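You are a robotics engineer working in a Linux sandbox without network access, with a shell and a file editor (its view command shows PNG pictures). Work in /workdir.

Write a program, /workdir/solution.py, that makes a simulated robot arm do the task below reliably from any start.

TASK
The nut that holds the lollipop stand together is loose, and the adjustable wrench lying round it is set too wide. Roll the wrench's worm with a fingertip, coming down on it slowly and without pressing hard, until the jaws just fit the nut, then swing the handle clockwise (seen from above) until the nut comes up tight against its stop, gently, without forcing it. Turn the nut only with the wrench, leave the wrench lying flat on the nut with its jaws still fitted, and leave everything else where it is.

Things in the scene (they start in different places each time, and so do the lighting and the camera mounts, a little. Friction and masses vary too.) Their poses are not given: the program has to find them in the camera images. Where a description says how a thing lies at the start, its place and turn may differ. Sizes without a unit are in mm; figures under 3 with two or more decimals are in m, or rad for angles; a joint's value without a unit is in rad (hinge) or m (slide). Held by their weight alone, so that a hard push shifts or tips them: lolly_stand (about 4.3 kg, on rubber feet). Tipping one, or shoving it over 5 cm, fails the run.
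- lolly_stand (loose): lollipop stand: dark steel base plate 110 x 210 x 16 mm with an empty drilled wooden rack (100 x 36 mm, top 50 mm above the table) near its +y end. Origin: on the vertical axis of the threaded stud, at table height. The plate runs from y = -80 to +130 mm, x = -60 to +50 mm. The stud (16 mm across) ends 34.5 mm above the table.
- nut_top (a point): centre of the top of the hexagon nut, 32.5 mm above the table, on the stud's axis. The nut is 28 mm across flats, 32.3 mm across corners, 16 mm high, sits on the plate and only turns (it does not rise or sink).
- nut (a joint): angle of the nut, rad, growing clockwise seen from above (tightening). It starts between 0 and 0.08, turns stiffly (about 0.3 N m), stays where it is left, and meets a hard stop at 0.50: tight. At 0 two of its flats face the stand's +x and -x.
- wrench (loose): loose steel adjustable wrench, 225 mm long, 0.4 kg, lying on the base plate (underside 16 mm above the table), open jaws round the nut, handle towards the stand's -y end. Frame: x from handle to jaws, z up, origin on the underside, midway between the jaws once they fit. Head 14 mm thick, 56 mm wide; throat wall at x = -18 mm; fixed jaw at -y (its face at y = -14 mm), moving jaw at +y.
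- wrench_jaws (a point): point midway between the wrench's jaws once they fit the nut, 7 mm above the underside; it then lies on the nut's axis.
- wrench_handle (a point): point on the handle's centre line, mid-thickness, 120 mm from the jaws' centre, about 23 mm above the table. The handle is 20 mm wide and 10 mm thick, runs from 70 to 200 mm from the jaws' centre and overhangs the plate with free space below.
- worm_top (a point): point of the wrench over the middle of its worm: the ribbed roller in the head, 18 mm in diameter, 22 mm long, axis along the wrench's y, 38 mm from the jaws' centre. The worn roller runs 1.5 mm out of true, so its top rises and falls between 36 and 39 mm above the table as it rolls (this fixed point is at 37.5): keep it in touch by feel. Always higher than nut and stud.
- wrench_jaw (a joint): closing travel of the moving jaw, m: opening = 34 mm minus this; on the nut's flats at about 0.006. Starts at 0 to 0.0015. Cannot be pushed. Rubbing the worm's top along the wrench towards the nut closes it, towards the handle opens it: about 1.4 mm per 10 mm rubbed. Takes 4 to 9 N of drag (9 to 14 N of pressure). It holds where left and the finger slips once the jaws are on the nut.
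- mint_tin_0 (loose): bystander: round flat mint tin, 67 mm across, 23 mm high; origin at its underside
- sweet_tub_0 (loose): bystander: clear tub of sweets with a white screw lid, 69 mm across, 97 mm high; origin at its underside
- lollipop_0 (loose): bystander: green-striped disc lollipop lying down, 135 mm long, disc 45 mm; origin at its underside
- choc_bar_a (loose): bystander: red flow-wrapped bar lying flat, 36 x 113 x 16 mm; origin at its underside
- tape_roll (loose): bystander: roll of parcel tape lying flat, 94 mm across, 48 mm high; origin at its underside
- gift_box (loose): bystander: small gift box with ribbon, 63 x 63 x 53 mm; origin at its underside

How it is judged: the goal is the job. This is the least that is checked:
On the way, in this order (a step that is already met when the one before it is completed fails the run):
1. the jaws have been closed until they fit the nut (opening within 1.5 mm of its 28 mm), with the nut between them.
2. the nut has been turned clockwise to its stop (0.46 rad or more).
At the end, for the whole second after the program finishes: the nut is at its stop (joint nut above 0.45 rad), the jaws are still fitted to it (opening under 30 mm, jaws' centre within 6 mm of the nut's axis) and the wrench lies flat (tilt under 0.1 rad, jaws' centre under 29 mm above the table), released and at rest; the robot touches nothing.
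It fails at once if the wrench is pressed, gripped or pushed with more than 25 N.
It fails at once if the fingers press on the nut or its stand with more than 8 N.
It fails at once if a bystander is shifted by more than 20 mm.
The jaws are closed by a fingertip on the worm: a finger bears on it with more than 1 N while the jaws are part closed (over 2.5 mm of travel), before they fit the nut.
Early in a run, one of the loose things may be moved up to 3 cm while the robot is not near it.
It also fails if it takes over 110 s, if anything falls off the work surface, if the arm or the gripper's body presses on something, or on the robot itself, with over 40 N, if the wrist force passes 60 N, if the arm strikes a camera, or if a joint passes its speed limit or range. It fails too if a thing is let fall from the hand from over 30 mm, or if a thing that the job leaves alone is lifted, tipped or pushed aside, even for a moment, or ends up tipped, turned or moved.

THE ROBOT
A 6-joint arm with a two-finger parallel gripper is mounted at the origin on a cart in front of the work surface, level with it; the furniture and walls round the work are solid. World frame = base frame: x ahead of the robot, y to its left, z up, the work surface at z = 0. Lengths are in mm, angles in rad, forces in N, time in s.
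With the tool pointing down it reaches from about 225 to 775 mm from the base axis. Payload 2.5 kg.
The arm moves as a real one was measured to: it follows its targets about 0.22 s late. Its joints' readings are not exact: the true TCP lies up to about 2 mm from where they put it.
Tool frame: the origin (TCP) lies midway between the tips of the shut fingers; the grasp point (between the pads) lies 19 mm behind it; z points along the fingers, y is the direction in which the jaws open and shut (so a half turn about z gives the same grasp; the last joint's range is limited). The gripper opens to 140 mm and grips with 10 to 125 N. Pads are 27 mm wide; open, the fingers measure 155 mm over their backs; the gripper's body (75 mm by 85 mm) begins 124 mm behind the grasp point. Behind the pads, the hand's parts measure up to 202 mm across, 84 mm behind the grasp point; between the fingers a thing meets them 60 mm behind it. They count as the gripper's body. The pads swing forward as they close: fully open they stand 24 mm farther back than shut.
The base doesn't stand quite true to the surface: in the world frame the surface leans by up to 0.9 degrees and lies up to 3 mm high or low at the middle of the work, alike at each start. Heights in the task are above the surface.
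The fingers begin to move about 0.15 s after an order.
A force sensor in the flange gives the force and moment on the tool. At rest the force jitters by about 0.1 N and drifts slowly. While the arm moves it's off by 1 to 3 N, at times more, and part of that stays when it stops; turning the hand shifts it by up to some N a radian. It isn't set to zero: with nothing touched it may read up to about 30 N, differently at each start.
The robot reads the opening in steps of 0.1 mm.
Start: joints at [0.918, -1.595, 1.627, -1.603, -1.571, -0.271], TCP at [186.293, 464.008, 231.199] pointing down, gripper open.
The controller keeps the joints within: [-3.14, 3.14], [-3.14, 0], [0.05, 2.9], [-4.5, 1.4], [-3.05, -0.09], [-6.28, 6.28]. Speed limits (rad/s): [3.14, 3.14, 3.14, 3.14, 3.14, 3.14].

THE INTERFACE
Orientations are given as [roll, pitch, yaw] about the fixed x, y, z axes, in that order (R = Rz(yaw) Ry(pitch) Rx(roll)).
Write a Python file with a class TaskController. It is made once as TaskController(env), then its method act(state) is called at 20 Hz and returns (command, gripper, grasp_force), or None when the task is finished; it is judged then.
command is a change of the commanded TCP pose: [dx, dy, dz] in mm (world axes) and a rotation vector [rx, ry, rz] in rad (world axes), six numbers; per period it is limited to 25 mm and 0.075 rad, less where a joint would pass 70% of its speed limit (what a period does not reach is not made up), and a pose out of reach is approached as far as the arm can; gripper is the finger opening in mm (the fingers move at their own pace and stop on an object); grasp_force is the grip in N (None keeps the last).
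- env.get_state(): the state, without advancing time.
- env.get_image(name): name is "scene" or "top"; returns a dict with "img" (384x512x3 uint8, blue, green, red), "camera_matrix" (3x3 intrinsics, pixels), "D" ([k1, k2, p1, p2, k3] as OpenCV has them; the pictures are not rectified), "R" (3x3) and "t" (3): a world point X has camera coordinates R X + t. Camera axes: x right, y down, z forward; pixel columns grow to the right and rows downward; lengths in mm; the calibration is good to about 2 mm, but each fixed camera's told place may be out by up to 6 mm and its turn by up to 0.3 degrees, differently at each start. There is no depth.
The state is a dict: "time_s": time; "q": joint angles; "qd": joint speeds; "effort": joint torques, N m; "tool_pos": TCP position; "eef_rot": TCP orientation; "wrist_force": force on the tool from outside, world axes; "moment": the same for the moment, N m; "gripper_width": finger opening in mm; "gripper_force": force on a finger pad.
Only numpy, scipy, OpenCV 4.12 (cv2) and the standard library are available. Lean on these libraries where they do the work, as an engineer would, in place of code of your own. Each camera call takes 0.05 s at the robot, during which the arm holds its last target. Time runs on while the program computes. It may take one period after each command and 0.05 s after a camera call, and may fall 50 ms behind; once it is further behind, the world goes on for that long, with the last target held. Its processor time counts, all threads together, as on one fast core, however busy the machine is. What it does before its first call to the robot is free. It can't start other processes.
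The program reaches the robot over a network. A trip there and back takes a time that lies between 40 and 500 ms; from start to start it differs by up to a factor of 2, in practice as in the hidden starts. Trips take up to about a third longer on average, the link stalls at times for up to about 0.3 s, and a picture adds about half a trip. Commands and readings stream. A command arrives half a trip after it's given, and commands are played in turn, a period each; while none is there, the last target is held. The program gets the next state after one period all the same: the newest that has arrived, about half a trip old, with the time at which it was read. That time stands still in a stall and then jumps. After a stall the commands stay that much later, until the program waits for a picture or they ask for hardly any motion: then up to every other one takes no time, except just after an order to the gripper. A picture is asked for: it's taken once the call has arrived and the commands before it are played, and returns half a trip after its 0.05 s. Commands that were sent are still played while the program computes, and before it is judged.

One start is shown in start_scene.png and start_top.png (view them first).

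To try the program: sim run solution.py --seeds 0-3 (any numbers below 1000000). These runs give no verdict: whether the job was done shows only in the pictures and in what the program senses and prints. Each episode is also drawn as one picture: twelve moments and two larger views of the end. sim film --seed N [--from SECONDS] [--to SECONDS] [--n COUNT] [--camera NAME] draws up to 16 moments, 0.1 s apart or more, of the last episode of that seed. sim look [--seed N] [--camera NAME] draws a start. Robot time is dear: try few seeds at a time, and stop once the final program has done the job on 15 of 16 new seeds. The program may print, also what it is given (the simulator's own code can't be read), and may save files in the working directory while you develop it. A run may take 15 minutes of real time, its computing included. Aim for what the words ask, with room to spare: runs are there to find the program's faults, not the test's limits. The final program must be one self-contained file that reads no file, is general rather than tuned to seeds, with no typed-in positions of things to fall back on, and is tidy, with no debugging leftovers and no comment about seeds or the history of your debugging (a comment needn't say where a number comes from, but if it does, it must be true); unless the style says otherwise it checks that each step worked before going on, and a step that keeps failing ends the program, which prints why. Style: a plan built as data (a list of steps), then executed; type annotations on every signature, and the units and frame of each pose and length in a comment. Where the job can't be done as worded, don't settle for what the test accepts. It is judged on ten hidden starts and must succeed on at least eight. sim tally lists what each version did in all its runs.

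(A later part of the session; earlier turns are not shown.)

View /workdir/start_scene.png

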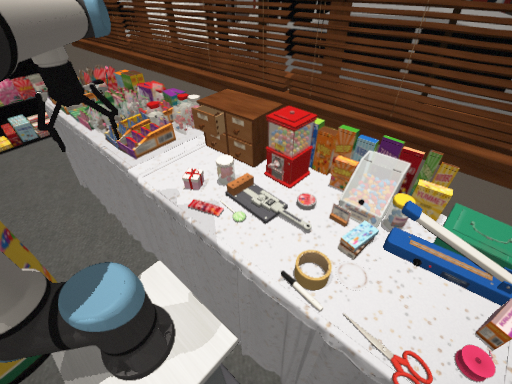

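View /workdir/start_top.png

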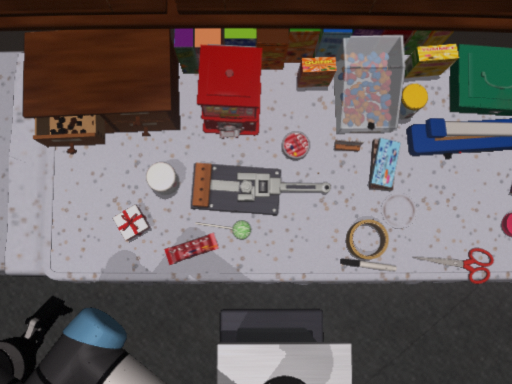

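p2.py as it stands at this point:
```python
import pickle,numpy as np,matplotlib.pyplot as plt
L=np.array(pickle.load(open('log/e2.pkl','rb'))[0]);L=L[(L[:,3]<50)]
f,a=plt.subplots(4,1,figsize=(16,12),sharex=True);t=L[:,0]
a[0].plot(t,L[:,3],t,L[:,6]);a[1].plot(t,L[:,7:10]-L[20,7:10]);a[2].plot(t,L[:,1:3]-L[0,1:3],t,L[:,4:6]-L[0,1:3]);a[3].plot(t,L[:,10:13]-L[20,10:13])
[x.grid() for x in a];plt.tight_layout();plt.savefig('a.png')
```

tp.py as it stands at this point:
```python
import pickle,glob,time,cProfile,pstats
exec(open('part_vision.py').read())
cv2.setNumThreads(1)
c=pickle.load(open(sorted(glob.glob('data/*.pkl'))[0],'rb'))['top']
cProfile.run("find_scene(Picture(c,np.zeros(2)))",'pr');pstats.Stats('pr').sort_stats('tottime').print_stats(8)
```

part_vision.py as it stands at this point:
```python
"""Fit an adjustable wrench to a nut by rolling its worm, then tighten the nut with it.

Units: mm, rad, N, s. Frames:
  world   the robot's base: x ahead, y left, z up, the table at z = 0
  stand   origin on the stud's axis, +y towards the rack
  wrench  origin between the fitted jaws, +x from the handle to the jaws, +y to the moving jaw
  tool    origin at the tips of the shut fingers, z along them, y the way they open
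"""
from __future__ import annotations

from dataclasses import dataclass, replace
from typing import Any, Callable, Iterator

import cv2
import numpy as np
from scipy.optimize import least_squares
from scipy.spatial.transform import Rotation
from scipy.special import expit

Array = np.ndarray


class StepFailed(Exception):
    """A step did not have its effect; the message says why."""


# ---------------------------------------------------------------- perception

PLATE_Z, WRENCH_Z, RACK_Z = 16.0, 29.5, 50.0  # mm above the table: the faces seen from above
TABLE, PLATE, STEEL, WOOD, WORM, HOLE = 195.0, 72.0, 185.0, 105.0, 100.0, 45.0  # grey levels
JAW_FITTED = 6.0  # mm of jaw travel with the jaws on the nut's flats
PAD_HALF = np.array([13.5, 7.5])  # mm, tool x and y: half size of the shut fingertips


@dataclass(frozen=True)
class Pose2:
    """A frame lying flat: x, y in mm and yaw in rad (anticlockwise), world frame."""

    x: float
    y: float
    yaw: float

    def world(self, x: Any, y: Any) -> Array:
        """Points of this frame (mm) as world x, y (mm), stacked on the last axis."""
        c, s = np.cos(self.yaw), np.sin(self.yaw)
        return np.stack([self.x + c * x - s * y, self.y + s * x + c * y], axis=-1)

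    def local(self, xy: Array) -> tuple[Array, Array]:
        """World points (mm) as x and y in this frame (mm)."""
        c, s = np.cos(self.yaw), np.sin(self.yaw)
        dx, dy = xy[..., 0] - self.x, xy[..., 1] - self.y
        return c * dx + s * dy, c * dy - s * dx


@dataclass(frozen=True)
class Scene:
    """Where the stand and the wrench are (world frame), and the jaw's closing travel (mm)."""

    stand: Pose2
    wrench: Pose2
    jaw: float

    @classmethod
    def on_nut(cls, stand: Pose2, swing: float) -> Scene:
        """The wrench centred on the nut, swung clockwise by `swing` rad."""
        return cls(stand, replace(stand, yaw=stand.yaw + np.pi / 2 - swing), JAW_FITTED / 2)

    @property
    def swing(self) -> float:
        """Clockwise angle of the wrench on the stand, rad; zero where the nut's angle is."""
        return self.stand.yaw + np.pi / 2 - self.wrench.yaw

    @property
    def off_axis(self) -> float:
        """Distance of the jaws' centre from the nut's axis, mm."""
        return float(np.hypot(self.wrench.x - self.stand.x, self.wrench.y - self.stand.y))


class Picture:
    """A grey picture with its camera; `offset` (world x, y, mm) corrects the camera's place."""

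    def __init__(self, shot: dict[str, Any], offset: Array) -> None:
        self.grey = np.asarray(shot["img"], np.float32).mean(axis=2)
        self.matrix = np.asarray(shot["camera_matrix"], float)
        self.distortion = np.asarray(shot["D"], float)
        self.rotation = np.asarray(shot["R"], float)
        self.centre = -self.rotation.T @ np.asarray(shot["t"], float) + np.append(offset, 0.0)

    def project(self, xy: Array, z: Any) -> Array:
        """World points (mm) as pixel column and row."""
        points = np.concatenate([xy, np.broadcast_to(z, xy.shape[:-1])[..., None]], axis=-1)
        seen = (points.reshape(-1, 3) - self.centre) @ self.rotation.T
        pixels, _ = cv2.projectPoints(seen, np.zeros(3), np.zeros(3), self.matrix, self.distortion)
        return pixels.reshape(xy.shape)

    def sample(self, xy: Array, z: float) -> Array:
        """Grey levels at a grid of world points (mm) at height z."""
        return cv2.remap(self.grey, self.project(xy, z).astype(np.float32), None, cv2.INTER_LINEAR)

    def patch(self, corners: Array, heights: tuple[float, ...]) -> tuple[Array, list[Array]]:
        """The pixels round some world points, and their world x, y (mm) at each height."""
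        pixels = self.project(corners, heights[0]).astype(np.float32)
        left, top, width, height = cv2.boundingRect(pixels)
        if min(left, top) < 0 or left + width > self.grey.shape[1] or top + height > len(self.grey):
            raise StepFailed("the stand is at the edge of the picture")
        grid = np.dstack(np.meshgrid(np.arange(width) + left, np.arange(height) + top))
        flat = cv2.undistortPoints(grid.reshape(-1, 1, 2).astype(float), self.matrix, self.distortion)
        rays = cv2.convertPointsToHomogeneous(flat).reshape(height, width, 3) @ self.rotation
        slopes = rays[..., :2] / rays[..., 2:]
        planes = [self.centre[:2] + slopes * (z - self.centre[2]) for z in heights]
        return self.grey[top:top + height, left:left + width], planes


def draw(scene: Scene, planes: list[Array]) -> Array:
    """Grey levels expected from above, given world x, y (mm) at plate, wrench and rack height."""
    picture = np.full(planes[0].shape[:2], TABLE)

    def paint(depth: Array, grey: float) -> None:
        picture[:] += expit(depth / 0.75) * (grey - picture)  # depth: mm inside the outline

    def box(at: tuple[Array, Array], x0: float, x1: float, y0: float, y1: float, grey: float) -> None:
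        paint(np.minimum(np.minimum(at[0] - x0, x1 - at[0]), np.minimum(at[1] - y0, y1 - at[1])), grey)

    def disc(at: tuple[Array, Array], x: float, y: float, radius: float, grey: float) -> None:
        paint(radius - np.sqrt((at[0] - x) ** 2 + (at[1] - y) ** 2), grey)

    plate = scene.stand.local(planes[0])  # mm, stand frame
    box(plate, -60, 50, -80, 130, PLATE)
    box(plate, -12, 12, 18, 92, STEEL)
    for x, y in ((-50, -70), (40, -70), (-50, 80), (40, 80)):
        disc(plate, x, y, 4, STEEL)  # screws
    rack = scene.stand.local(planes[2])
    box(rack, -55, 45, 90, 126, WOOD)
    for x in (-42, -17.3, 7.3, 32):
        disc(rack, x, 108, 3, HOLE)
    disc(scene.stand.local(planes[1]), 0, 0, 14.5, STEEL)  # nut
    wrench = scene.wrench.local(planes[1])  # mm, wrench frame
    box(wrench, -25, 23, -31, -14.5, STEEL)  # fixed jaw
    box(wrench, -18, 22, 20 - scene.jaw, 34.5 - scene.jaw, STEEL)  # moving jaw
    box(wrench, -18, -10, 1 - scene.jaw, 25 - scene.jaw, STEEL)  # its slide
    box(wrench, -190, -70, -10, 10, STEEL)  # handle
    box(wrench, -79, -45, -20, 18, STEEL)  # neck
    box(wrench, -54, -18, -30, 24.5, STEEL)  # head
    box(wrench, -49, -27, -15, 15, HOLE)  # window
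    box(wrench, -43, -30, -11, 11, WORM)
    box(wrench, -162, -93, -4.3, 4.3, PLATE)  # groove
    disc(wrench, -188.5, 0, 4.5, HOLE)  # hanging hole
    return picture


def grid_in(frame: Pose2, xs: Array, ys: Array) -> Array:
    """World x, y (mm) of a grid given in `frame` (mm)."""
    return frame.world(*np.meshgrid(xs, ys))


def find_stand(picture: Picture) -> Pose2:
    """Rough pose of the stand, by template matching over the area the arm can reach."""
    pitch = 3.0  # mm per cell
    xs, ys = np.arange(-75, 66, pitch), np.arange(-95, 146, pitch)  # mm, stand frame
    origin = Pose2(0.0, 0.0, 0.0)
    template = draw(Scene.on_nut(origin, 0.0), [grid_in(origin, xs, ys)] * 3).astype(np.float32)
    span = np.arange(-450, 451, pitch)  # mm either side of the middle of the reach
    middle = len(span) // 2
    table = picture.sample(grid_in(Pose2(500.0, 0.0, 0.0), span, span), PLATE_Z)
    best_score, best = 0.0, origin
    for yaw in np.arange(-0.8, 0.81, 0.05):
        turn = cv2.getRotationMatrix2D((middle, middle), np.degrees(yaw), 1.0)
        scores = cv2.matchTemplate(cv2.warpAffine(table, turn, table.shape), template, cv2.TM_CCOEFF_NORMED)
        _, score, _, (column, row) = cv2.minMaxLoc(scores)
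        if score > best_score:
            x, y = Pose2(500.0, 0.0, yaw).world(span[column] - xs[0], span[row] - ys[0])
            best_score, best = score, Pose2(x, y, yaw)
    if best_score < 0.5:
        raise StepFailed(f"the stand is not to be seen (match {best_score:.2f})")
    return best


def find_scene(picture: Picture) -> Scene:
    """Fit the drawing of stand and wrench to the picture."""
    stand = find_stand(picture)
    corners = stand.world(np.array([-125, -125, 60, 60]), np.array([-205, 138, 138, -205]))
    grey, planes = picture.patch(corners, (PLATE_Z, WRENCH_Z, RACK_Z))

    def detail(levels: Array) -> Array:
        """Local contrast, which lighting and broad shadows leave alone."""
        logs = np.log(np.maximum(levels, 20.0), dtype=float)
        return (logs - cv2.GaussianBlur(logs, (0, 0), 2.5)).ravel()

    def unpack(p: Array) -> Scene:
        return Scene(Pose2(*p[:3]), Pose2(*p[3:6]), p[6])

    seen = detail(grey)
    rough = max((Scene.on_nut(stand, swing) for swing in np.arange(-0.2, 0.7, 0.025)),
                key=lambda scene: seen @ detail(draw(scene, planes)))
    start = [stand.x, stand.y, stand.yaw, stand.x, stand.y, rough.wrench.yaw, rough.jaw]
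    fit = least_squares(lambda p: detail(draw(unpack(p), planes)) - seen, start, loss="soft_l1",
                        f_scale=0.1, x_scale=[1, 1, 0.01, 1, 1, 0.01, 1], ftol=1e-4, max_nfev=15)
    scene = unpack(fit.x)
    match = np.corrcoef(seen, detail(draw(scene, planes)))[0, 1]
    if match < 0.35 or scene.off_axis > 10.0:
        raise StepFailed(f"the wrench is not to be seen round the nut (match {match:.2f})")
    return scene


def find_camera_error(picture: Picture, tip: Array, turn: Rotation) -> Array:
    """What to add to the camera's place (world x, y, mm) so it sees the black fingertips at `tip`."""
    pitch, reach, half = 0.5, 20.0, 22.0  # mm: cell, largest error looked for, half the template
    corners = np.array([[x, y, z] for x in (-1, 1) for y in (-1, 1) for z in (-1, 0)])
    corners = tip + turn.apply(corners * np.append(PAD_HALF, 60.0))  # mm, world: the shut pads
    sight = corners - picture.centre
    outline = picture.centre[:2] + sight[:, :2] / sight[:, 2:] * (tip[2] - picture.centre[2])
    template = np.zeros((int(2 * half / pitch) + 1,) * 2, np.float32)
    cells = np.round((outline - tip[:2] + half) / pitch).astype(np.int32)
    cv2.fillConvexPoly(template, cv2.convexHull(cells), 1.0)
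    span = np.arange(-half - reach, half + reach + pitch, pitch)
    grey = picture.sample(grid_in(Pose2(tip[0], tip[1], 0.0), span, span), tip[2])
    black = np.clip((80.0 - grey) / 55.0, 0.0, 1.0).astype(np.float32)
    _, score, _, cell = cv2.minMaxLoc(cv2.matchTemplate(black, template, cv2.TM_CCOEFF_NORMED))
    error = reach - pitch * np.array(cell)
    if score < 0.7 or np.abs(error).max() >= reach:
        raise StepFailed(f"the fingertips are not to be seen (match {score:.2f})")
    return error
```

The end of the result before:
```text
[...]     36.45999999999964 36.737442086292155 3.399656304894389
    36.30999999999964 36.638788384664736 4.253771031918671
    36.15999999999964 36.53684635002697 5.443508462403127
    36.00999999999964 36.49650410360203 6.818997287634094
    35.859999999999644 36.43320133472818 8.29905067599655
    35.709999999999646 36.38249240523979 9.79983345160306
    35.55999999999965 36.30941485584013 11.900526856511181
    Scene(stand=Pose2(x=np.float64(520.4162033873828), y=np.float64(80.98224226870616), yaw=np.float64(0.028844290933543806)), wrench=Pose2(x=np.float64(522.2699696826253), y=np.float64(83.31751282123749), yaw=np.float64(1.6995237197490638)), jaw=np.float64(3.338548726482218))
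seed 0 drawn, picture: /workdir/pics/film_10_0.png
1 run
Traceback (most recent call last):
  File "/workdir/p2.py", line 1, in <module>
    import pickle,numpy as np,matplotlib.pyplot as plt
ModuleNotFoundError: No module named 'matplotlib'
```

```bash
cd /workdir; cat > plot.py <<'E'
import cv2,numpy as np
def plot(t,panels,fn='a.png',W=1700,H=260):
    o=[]
    for P in panels:
        P=np.asarray(P).reshape(len(t),-1);I=np.full((H,W,3),255,np.uint8);lo,hi=P.min(),P.max()+1e-6
        X=lambda v:(60+(v-t[0])/(t[-1]-t[0])*(W-70));Y=lambda v:H-15-(v-lo)/(hi-lo)*(H-25)
        st=min(s for s in(.01,.02,.05,.1,.2,.5,1,2,5,10,20,50,100) if (hi-lo)/s<11)
        for v in np.arange(np.ceil(lo/st)*st,hi,st):cv2.line(I,(50,int(Y(v))),(W,int(Y(v))),(220,)*3);cv2.putText(I,'%.4g'%round(v,4),(0,int(Y(v))+4),0,.45,(0,0,0))
        for v in np.arange(np.ceil(t[0]),t[-1],2):cv2.line(I,(int(X(v)),0),(int(X(v)),H),(220,)*3);cv2.putText(I,'%d'%v,(int(X(v)),H-2),0,.4,(0,0,0))
        for k in range(P.shape[1]):cv2.polylines(I,[np.int32(np.c_[X(t),Y(P[:,k])]*16)],False,[(0,0,255),(0,150,0),(255,0,0),(0,0,0)][k%4],1,cv2.LINE_AA,4)
        o.append(I)
    cv2.imwrite(fn,np.vstack(o))
E
cat > p2.py <<'E'
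import pickle,numpy as np
from plot import plot
L=np.array(pickle.load(open('log/e2.pkl','rb'))[0]);L=L[(L[:,3]<47)];t=L[:,0]
plot(t,[np.minimum(L[:,[3,6]],39),L[:,7:10]-L[20,7:10],L[:,[2,5]]-L[0,2],np.clip(L[:,4:7]-L[:,1:4],-1.5,1.5),L[:,10:13]-L[20,10:13]])
E
python3 p2.py
```

View /workdir/a.png

View /workdir/pics/film_10_0.png

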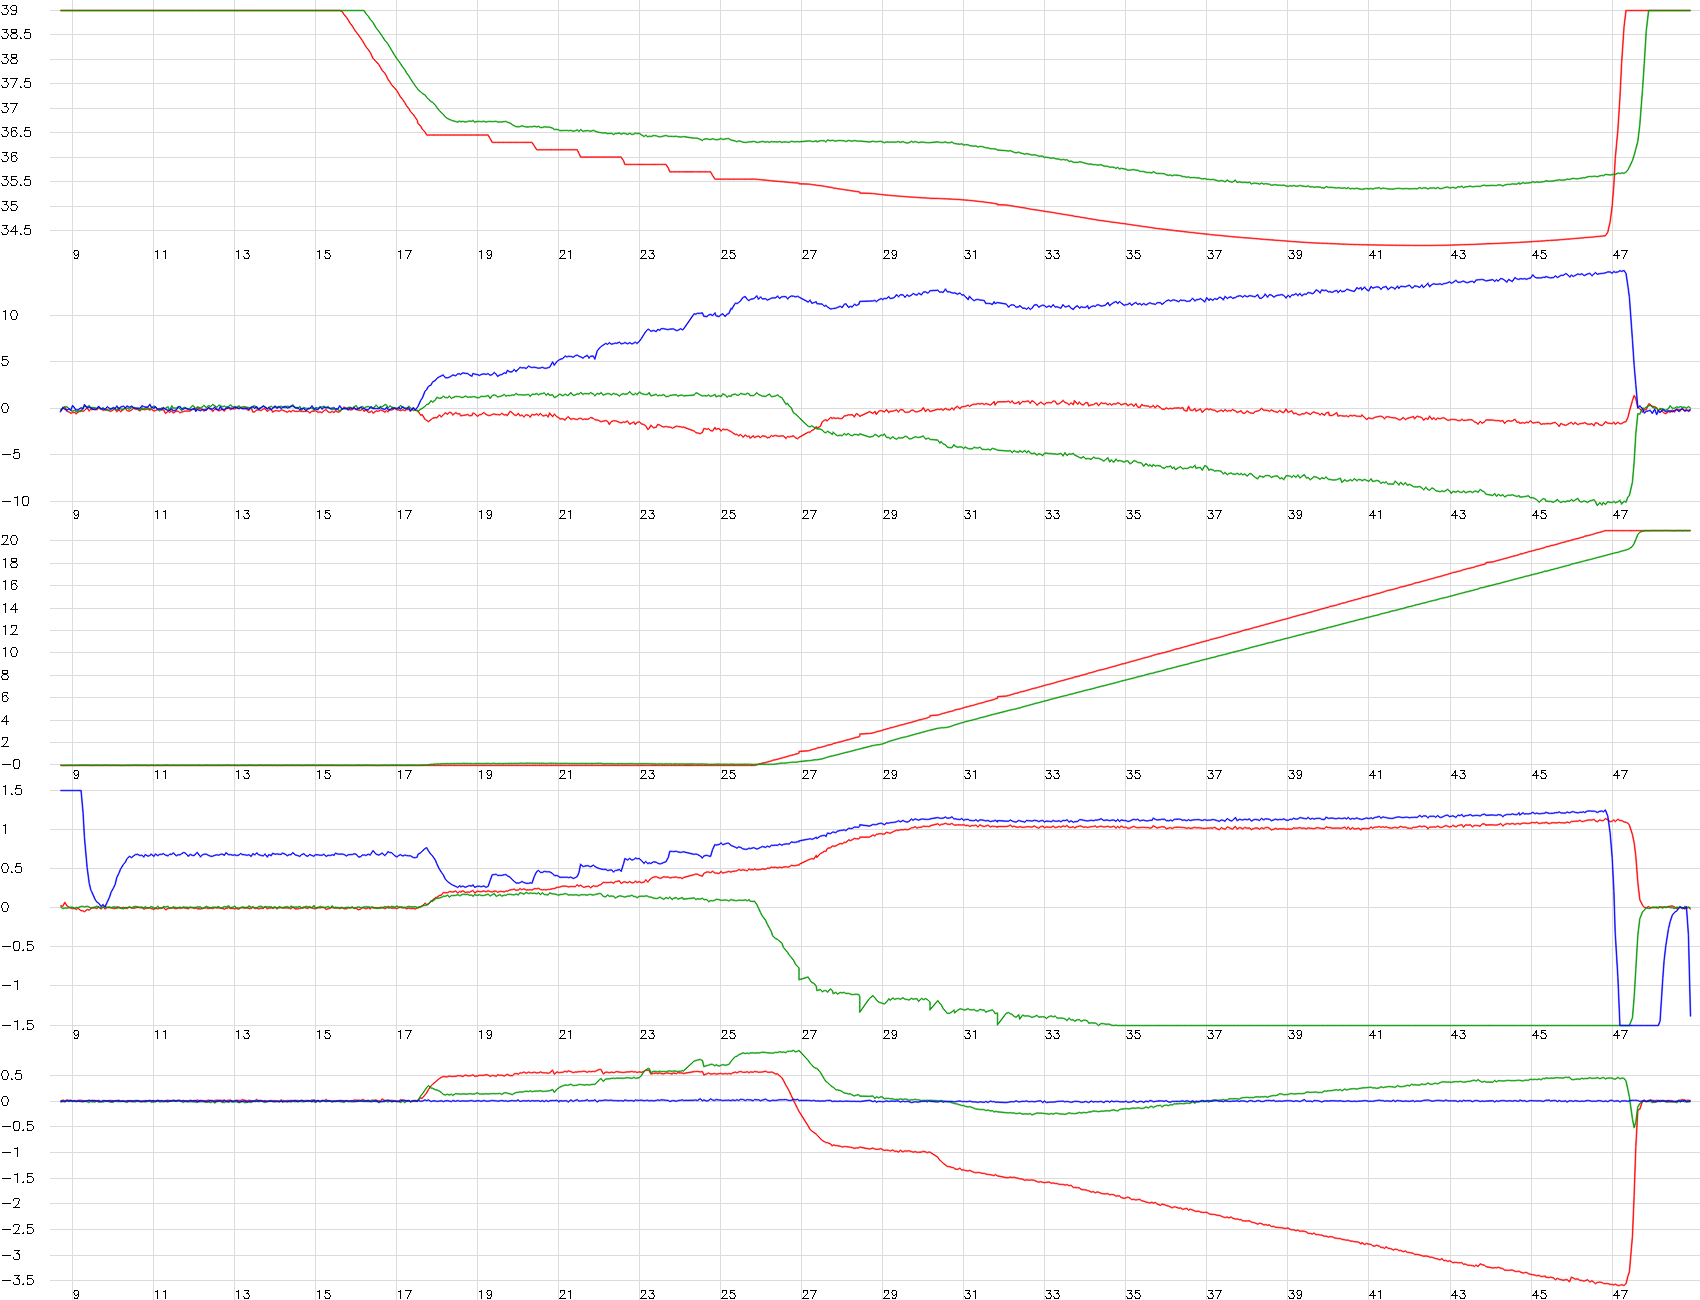

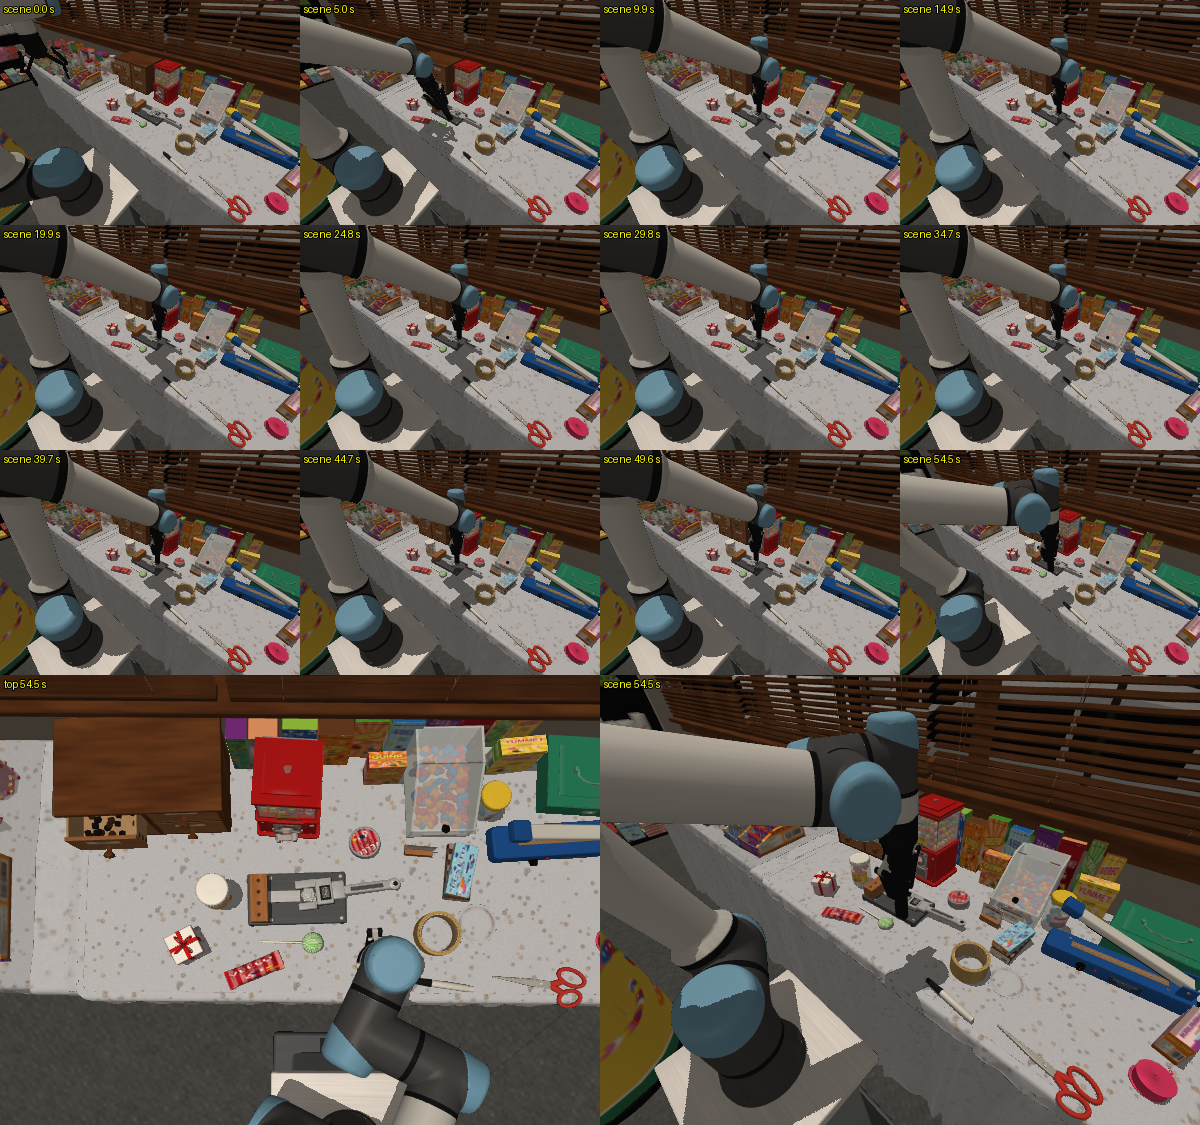

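```bash
cd /workdir; python3 - <<'E'
s=open('part_vision.py').read()
s=s.replace("from dataclasses import","from collections import deque\nfrom dataclasses import")
s=s.replace("box(wrench, -18, 22, 20 - scene.jaw, 34.5 - scene.jaw, STEEL)","box(wrench, -18, 22, 20.6 - scene.jaw, 35.1 - scene.jaw, STEEL)")
s=s.replace('''def find_camera_error''','''def stand_shift(before: Picture, after: Picture, stand: Pose2) -> float:
    """How far the rack has moved between two pictures, mm."""
    reach = 36  # mm: the largest shift looked for
    xs, ys = np.arange(-65.0 - reach, 56 + reach), np.arange(75.0 - reach, 136 + reach)  # stand frame
    area = grid_in(stand, xs, ys)
    rack = contrast(before.sample(area, RACK_Z), 6.0)[reach:-reach, reach:-reach]
    scores = cv2.matchTemplate(np.float32(contrast(after.sample(area, RACK_Z), 6.0)), np.float32(rack),
                               cv2.TM_CCOEFF_NORMED)
    return float(np.linalg.norm(np.array(cv2.minMaxLoc(scores)[3]) - reach))


def find_camera_error''')
s=s.replace('''def find_stand(''','''def contrast(grey: Array, scale: float) -> Array:
    """Local contrast over `scale` cells, which lighting and broad shadows leave alone."""
    logs = np.log(np.maximum(grey, 20.0), dtype=float)
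    return logs - cv2.GaussianBlur(logs, (0, 0), scale)


def find_stand(''')
a=s.index("    def detail(");b=s.index("    def unpack")
s=s[:a]+'''    def expected(scene: Scene) -> Array:
        return contrast(draw(scene, planes), 2.5).ravel()

'''+s[b:]
s=s.replace("detail(grey)","contrast(grey, 2.5).ravel()").replace("detail(draw(scene, planes))","expected(scene)").replace("detail(draw(unpack(p), planes))","expected(unpack(p))")
s+='''

# -------------------------------------------------------------------- motion

PERIOD = 0.05  # s between commands
GRIP = 40.0  # N holding the fingers shut
UP = np.array([0.0, 0.0, 1.0])
Motion = Iterator[None]  # sets the arm's target, and yields once per period


def pointing_down(yaw: float) -> Rotation:
    """The tool upright, its x axis (the pads' width) at `yaw` rad in the world."""
    return Rotation.from_euler("xyz", [np.pi, 0.0, yaw])


def point(frame: Pose2, x: float, y: float, z: float) -> Array:
    """World position (mm) of x, y in `frame` (mm) at world height z (mm)."""
    return np.append(frame.world(x, y), z)


class Arm:
    """The target pose (mm, world frame), the newest readings, and moves through free air."""

    def __init__(self, state: dict[str, Any]) -> None:
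        self.target = self.sent = np.array(state["tool_pos"], float)
        self.turn = self.sent_turn = Rotation.from_euler("xyz", state["eef_rot"])
        self.readings: deque[Array] = deque(maxlen=6)  # N, world frame
        self.zero = np.zeros(3)  # N, world frame
        self.read(state)

    def read(self, state: dict[str, Any]) -> None:
        self.time = float(state["time_s"])
        self.position = np.array(state["tool_pos"], float)  # mm, world frame
        self.readings.append(np.array(state["wrist_force"], float))

    @property
    def force(self) -> Array:
        """Force on the tool since the last tare, N, world frame."""
        return self.readings[-1] - self.zero

    def command(self) -> Array:
        """The change of target since the last command: mm and rad, world axes."""
        change = np.append(self.target - self.sent, (self.turn * self.sent_turn.inv()).as_rotvec())
        self.sent, self.sent_turn = self.target.copy(), self.turn
        return change

    def move(self, goal: Array, turn: Rotation | None = None, speed: float = 160.0) -> Motion:
        """Go smoothly and straight to `goal` (mm, world frame) at a mean `speed` (mm/s) or less."""
        start, start_turn = self.target, self.turn
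        spin = np.zeros(3) if turn is None else (turn * start_turn.inv()).as_rotvec()
        duration = max(np.linalg.norm(goal - start) / speed, np.linalg.norm(spin) / 0.7, 0.4)
        for u in np.linspace(0.0, 1.0, int(duration / PERIOD) + 2)[1:]:
            share = u * u * (3.0 - 2.0 * u)
            self.target = start + share * (goal - start)
            self.turn = Rotation.from_rotvec(share * spin) * start_turn
            yield

    def rise(self, z: float) -> Motion:
        """Go straight up to world height z (mm), if below it."""
        if self.target[2] < z:
            yield from self.move(np.append(self.target[:2], z), speed=80.0)

    def settle(self) -> Motion:
        """Wait for the arm to reach its target."""
        for _ in range(int(3.0 / PERIOD)):
            yield
            if np.linalg.norm(self.position - self.target) < 0.3:
                return
        raise StepFailed("the arm did not reach its target")

    def tare(self) -> Motion:
        """Come to rest and take the force read there as zero."""
        yield from self.settle()
        for _ in range(self.readings.maxlen + 1):
            yield
        self.zero = np.mean(self.readings, axis=0)


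# ---------------------------------------------------------------------- task

TRAVEL_Z = 70.0  # mm, world: fingertips clear of the stand and its rack
VIEW_Z = 125.0  # mm, world: fingertips clear of the bystanders
SHOW_AT = (-150.0, -110.0)  # mm, stand frame: where the camera is shown the fingertips
SHOW_TILT = 0.7  # rad the hand leans, so that the wrist does not hide them
ASIDE_AT = (-170.0, -10.0)  # mm, stand frame: where the arm does not hide the wrench

WORM_X = -38.0  # mm, wrench frame
WORM_Z = (31.0, 46.0)  # mm, world: heights between which its top must be met
JAW_PER_RUB = 0.14  # mm of jaw travel per mm rubbed
STROKE = 21.0  # mm: the longest rub that keeps the worm under the fingertips
SPARE_RUB = 6.0  # mm rubbed beyond the reckoned fit; the finger slips on the nut
JAW_SLACK = 0.7  # mm of jaw travel by which a picture may fall short of a fit
LAND_SPEED, RUB_SPEED = 1.5, 2.0  # mm/s
PRESSURE = 14.0  # N on the worm
RUB_LOAD, MAX_LOAD = 18.5, 22.5  # N on the wrench, drag included: ease off, and let go
ARM_GIVE, PAD_GIVE = 0.075, 0.04  # mm/N: the give that the joints' readings show, and the rest

PUSH_RADIUS = 140.0  # mm from the nut's axis to where the handle is pushed
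PUSH_SIDE = -10.0 - PAD_HALF[1]  # mm, wrench frame y: fingertips just touching the handle
PUSH_GAP = 6.0  # mm left beside the handle on the way down and up
PUSH_BELOW_WORM = 23.0  # mm from the worm's top down to the pushing fingertips
NUT_STOP = 0.50  # rad
SWING_SPEED, SEAT_SPEED = 12.0, 2.0  # mm/s at the fingertips: on the way, and near the stop
SEAT_FORCE = 3.5  # N more than it takes to turn the nut: it is on its stop
MAX_PUSH = 10.0  # N


@dataclass(frozen=True)
class Step:
    """An action, the check that it worked (both raise StepFailed), and the tries it gets."""

    name: str
    action: Callable[[], Motion]
    check: Callable[[], None]
    tries: int


class TaskController:
    """Builds the plan and executes it, one period per call of `act`."""

    def __init__(self, env: Any) -> None:
        self.env = env
        self.arm = Arm(env.get_state())
        self.camera_offset = np.zeros(2)  # mm, world x and y
        self.picture: Picture | None = None
        self.scene: Scene | None = None
        self.worm_z = WORM_Z[1]  # mm, world: where the worm's top was last felt
        self.stop_felt = False
        self.run = self.execute([
            Step("find the wrench", self.survey, self.check_on_nut, tries=3),
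            Step("calibrate the camera", self.calibrate, self.check_on_nut, tries=3),
            Step("close the jaws", self.close_jaws, self.check_fitted, tries=3),
            Step("tighten the nut", self.tighten, self.check_tight, tries=2),
        ])

    def act(self, state: dict[str, Any]) -> tuple[Array, float, float] | None:
        self.arm.read(state)
        try:
            next(self.run)
        except StopIteration:
            return None
        return self.arm.command(), 0.0, GRIP

    def execute(self, plan: list[Step]) -> Motion:
        for step in plan:
            for attempt in range(1, step.tries + 1):
                try:
                    yield from step.action()
                    step.check()
                    break
                except StepFailed as failure:
                    print(f"{step.name}, try {attempt} of {step.tries}: {failure}")
                    yield from self.arm.rise(TRAVEL_Z)
            else:
                print(f"Stopped: could not {step.name}.")
                return
        print("Done: the nut is on its stop, with the wrench fitted to it.")

    # Looking

    def take_picture(self) -> Picture:
        return Picture(self.env.get_image("top"), self.camera_offset)

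    def survey(self) -> Motion:
        """Find the stand and wrench from where the arm is."""
        yield from self.arm.settle()
        self.picture = self.take_picture()
        self.scene = find_scene(self.picture)

    def calibrate(self) -> Motion:
        """Show the camera the fingertips near the wrench and take its error out."""
        turn = Rotation.from_rotvec([-SHOW_TILT, 0.0, 0.0]) * pointing_down(np.pi / 2)
        yield from self.arm.move(point(self.scene.stand, *SHOW_AT, VIEW_Z), turn, speed=200.0)
        yield from self.arm.settle()
        shot = self.env.get_image("top")
        self.camera_offset = find_camera_error(Picture(shot, np.zeros(2)), self.arm.target, turn)
        self.picture = Picture(shot, self.camera_offset)
        self.scene = find_scene(self.picture)

    def look_again(self) -> Motion:
        """Lift the hand out of the camera's way and find the wrench anew."""
        yield from self.arm.rise(TRAVEL_Z)
        yield from self.arm.move(point(self.scene.stand, *ASIDE_AT, VIEW_Z))
        yield from self.survey()

    # Checks

    def check_on_nut(self) -> None:
        if self.scene.off_axis > 6.0:
            raise StepFailed(f"the jaws are {self.scene.off_axis:.1f} mm off the nut's axis")

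    def check_fitted(self) -> None:
        self.check_on_nut()
        if self.scene.jaw < JAW_FITTED - JAW_SLACK:
            raise StepFailed(f"the jaws are {JAW_FITTED - self.scene.jaw:.1f} mm too wide")

    def check_tight(self) -> None:
        self.check_fitted()
        if not self.stop_felt or self.scene.swing < NUT_STOP - 0.03:
            raise StepFailed(f"the wrench is at {self.scene.swing:.2f} rad, the nut not on its stop")

    # Rolling the worm

    def close_jaws(self) -> Motion:
        """Rub the worm towards the nut for as far as the jaws are too wide, then look."""
        try:
            yield from self.roll_worm()
        except StepFailed as failure:
            print(f"left the worm early: {failure}")
        yield from self.look_again()

    def roll_worm(self) -> Motion:
        arm, wrench = self.arm, self.scene.wrench
        distance = max(JAW_FITTED - self.scene.jaw, 0.0) / JAW_PER_RUB + SPARE_RUB
        strokes = int(np.ceil(distance / STROKE))
        length = distance / strokes
        start = WORM_X - length / 2  # mm, wrench frame x
        yield from arm.move(point(wrench, start, 0.0, TRAVEL_Z), pointing_down(wrench.yaw))
        if stand_shift(self.picture, self.take_picture(), self.scene.stand) > 3.0:
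            raise StepFailed("the stand has been moved")
        height = WORM_Z[1]
        for _ in range(strokes):
            yield from arm.move(point(wrench, start, 0.0, height), speed=30.0)
            yield from arm.tare()
            yield from self.land()
            yield from self.rub(wrench, length)
            height = self.worm_z + 2.0
            yield from arm.rise(height + 1.0)

    def land(self) -> Motion:
        """Come down slowly until the worm is felt.

        The target never leads the measured height by more than the give at working pressure,
        which bounds the force however late the readings are.
        """
        arm = self.arm
        while arm.force[2] < 2.0:
            if arm.target[2] < WORM_Z[0] - 1.0:
                raise StepFailed("the worm was not felt")
            floor = arm.position[2] - PRESSURE * ARM_GIVE
            arm.target = arm.target - UP * np.clip(arm.target[2] - floor, 0.0, LAND_SPEED * PERIOD)
            yield

    def rub(self, wrench: Pose2, length: float) -> Motion:
        """Drag the worm's top `length` mm towards the nut, following its rise and fall."""
        arm = self.arm
        along = np.array([np.cos(wrench.yaw), np.sin(wrench.yaw), 0.0])  # world frame
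        across = np.cross(UP, along)
        sag = PRESSURE * ARM_GIVE  # mm from the measured height down to the target
        rubbed = 0.0
        for _ in range(int((2.0 * length / RUB_SPEED + 3.0) / PERIOD)):
            load = np.linalg.norm(arm.force)
            if load > MAX_LOAD:
                raise StepFailed(f"{load:.0f} N on the wrench")
            excess = max(arm.force[2] - PRESSURE, load - RUB_LOAD)  # N
            sag -= 0.05 * np.clip(excess, -3.0, 3.0) * PERIOD
            lift = arm.position[2] + PAD_GIVE * excess - sag - arm.target[2]
            advance = RUB_SPEED * PERIOD * np.clip((5.0 - abs(excess)) / 2.5, 0.0, 1.0)
            sidestep = 0.08 * (arm.force @ across) * PERIOD  # lets the wrench line up with the nut
            arm.target = (arm.target + advance * along + sidestep * across
                          + UP * max(lift, -LAND_SPEED * PERIOD))
            self.worm_z = arm.position[2] + PAD_GIVE * arm.force[2]
            rubbed += advance
            if rubbed >= length:
                return
            yield
        raise StepFailed("the pressure on the worm could not be held")

    # Swinging the handle

    def tighten(self) -> Motion:
        """Push the handle clockwise with the backs of the fingers up to the stop, then look."""
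        try:
            yield from self.swing_handle()
        except StepFailed as failure:
            print(f"left the handle early: {failure}")
        yield from self.look_again()

    def swing_handle(self) -> Motion:
        arm, wrench = self.arm, self.scene.wrench
        z = self.worm_z - PUSH_BELOW_WORM
        beside = point(wrench, -PUSH_RADIUS, PUSH_SIDE - PUSH_GAP, z)
        yield from arm.move(np.append(beside[:2], TRAVEL_Z), pointing_down(wrench.yaw))
        yield from arm.move(np.append(beside[:2], self.worm_z), speed=50.0)
        yield from arm.tare()
        for _ in arm.move(beside, speed=12.0):
            if arm.force[2] > 4.0:
                raise StepFailed("something is in the way beside the handle")
            yield
        yield from arm.tare()
        self.stop_felt = False
        yield from self.push_round(beside)
        yield from arm.move(arm.target - arm.turn.apply([0.0, -PUSH_GAP, 0.0]), speed=15.0)

    def push_round(self, start: Array) -> Motion:
        """Carry the hand from `start` (mm, world frame) round the nut's axis until the push rises."""
        arm, scene = self.arm, self.scene
        axis, start_turn = point(scene.stand, 0.0, 0.0, start[2]), arm.turn
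        to_stop = PUSH_GAP + (NUT_STOP - scene.swing) * PUSH_RADIUS  # mm of arc
        pushes: list[float] = []  # N, while the nut turns freely
        arc = 0.0  # mm
        while arc < to_stop + 25.0:
            ahead = arm.turn.apply([0.0, -1.0, 0.0])  # world frame: the way the fingers push
            push = -arm.force @ ahead
            near = arc > to_stop - 7.0
            if not near and arc > to_stop / 2:
                pushes.append(push)
            limit = min(np.median(pushes or [3.0]) + SEAT_FORCE, MAX_PUSH) if near else MAX_PUSH
            if push > limit:
                self.stop_felt = near
                return
            speed = SEAT_SPEED if near or arc < PUSH_GAP + 3.0 else SWING_SPEED
            if arc < PUSH_GAP + 3.0 and not near:
                speed = 2 * SEAT_SPEED
            arc += speed * PERIOD
            swing = Rotation.from_rotvec(-UP * arc / PUSH_RADIUS)
            arm.target, arm.turn = axis + swing.apply(start - axis), swing * start_turn
            yield
'''
open('solution.py','w').write(s)
E
cat > dev_tail.py <<'E'

import pickle,time
_T=TaskController;_fs=find_scene;_ss=stand_shift;_fc=find_camera_error
NOW=[0]
def find_scene(p):
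    s=_fs(p);print('t=%.1f'%NOW[0],'stand',np.round([s.stand.x,s.stand.y,s.stand.yaw],3).tolist(),'swing %.3f'%s.swing,'nut in wrench',np.round(s.wrench.local(np.array([s.stand.x,s.stand.y])),1),'jaw %.2f'%s.jaw);return s
def stand_shift(*a):
    r=_ss(*a);print('shift',r);return r
def find_camera_error(*a):
    r=_fc(*a);print('cam',r);return r
class _E:
    def __init__(s,e):s.e=e;s.im=[]
    def get_state(s):return s.e.get_state()
    def get_image(s,n):
        c=s.e.get_image(n);s.im.append(c);return c
class TaskController(_T):
    def __init__(s,env):
        super().__init__(_E(env));s.log=[]
    def act(s,st):
        NOW[0]=st['time_s'];r=super().act(st);a=s.arm
        s.log.append(np.r_[st['time_s'],a.target,a.position,a.force,a.turn.inv().apply(a.force),st['gripper_width']])
        if r is None:
            fn='/workdir/log/r%d.pkl'%(time.time()*100%1e8);print(fn)
            pickle.dump((s.log,s.env.im),open(fn,'wb'))
        return r
E
cat > p3.py <<'E'
import pickle,numpy as np,sys,glob
from plot import plot
import cv2
o=[]
for f in sys.argv[1:]:
    L=np.array(pickle.load(open(f,'rb'))[0]);L=L[L[:,0]>8];t=L[:,0];F=L[:,10:13]*[1,1,-1]*(L[:,6:7]<45)
    plot(t,[np.clip(L[:,[3,6]],32,44),np.c_[F,np.linalg.norm(F,axis=1)]],H=260 if len(sys.argv)<5 else 200);o.append(cv2.imread('a.png'))
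cv2.imwrite('a.png',np.vstack(o))
E
cat solution.py dev_tail.py > dev.py; sim run dev.py --seeds 0-1 | tee out; python3 p3.py $(grep -o '/workdir/log/r.*pkl' out)
```

View /workdir/a.png

```text
seed 0: ran (110.64 s, 1.57 s of it while the program computed)
  peaks (forces smoothed over 0.04 s; joint_speed as a share of its limit): {'wrist_N': 20.46, 'joint_speed': 0.29}
  printed:
    t=0.0 stand [525.42, 82.452, 0.029] swing -0.029 nut in wrench [-0.1  3.4] jaw 1.15
    cam [-4.5 -1.5]
    t=4.2 stand [520.902, 80.963, 0.029] swing -0.029 nut in wrench [-0.1  3.4] jaw 1.21
    shift 0.0
    t=43.4 stand [520.895, 81.002, 0.029] swing -0.049 nut in wrench [-2.3  1.5] jaw 4.80
    close the jaws, try 1 of 3: the jaws are 1.2 mm too wide
    shift 0.0
    t=64.7 stand [520.893, 80.987, 0.029] swing 0.009 nut in wrench [-2.1  1.5] jaw 5.25
    close the jaws, try 2 of 3: the jaws are 0.7 mm too wide
    shift 0.0
    t=84.1 stand [520.889, 81.021, 0.029] swing 0.038 nut in wrench [-2.2  0.9] jaw 5.82
    t=108.6 stand [520.874, 80.965, 0.028] swing 0.506 nut in wrench [-1.7  0.1] jaw 6.06
    Done: the nut is on its stop, with the wrench fitted to it.
    /workdir/log/r21729122.pkl
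seed 1: stopped at 110.01 s: out of time (110.01 s, 1.51 s of it while the program computed)
  peaks (forces smoothed over 0.04 s; joint_speed as a share of its limit): {'wrist_N': 19.97, 'joint_speed': 0.27}
  printed:
    t=0.0 stand [540.179, 123.259, -0.073] swing -0.053 nut in wrench [0.4 3.7] jaw 0.28
    cam [  3. -10.]
    t=3.7 stand [543.143, 113.257, -0.074] swing -0.054 nut in wrench [0.4 3.8] jaw 0.31
    shift 0.0
    t=48.4 stand [543.111, 113.311, -0.074] swing -0.062 nut in wrench [-1.9  2.1] jaw 4.93
    close the jaws, try 1 of 3: the jaws are 1.1 mm too wide
    shift 0.0
    t=68.3 stand [543.1, 113.264, -0.074] swing -0.006 nut in wrench [-1.6  2. ] jaw 5.55
    t=100.9 stand [542.973, 113.2, -0.074] swing 0.540 nut in wrench [-0.4  1.4] jaw 5.53
    tighten the nut, try 1 of 2: the wrench is at 0.54 rad, the nut not on its stop
seed 0 drawn, picture: /workdir/pics/film_12_0.png
seed 1 drawn, picture: /workdir/pics/film_12_1.png
2 run
```

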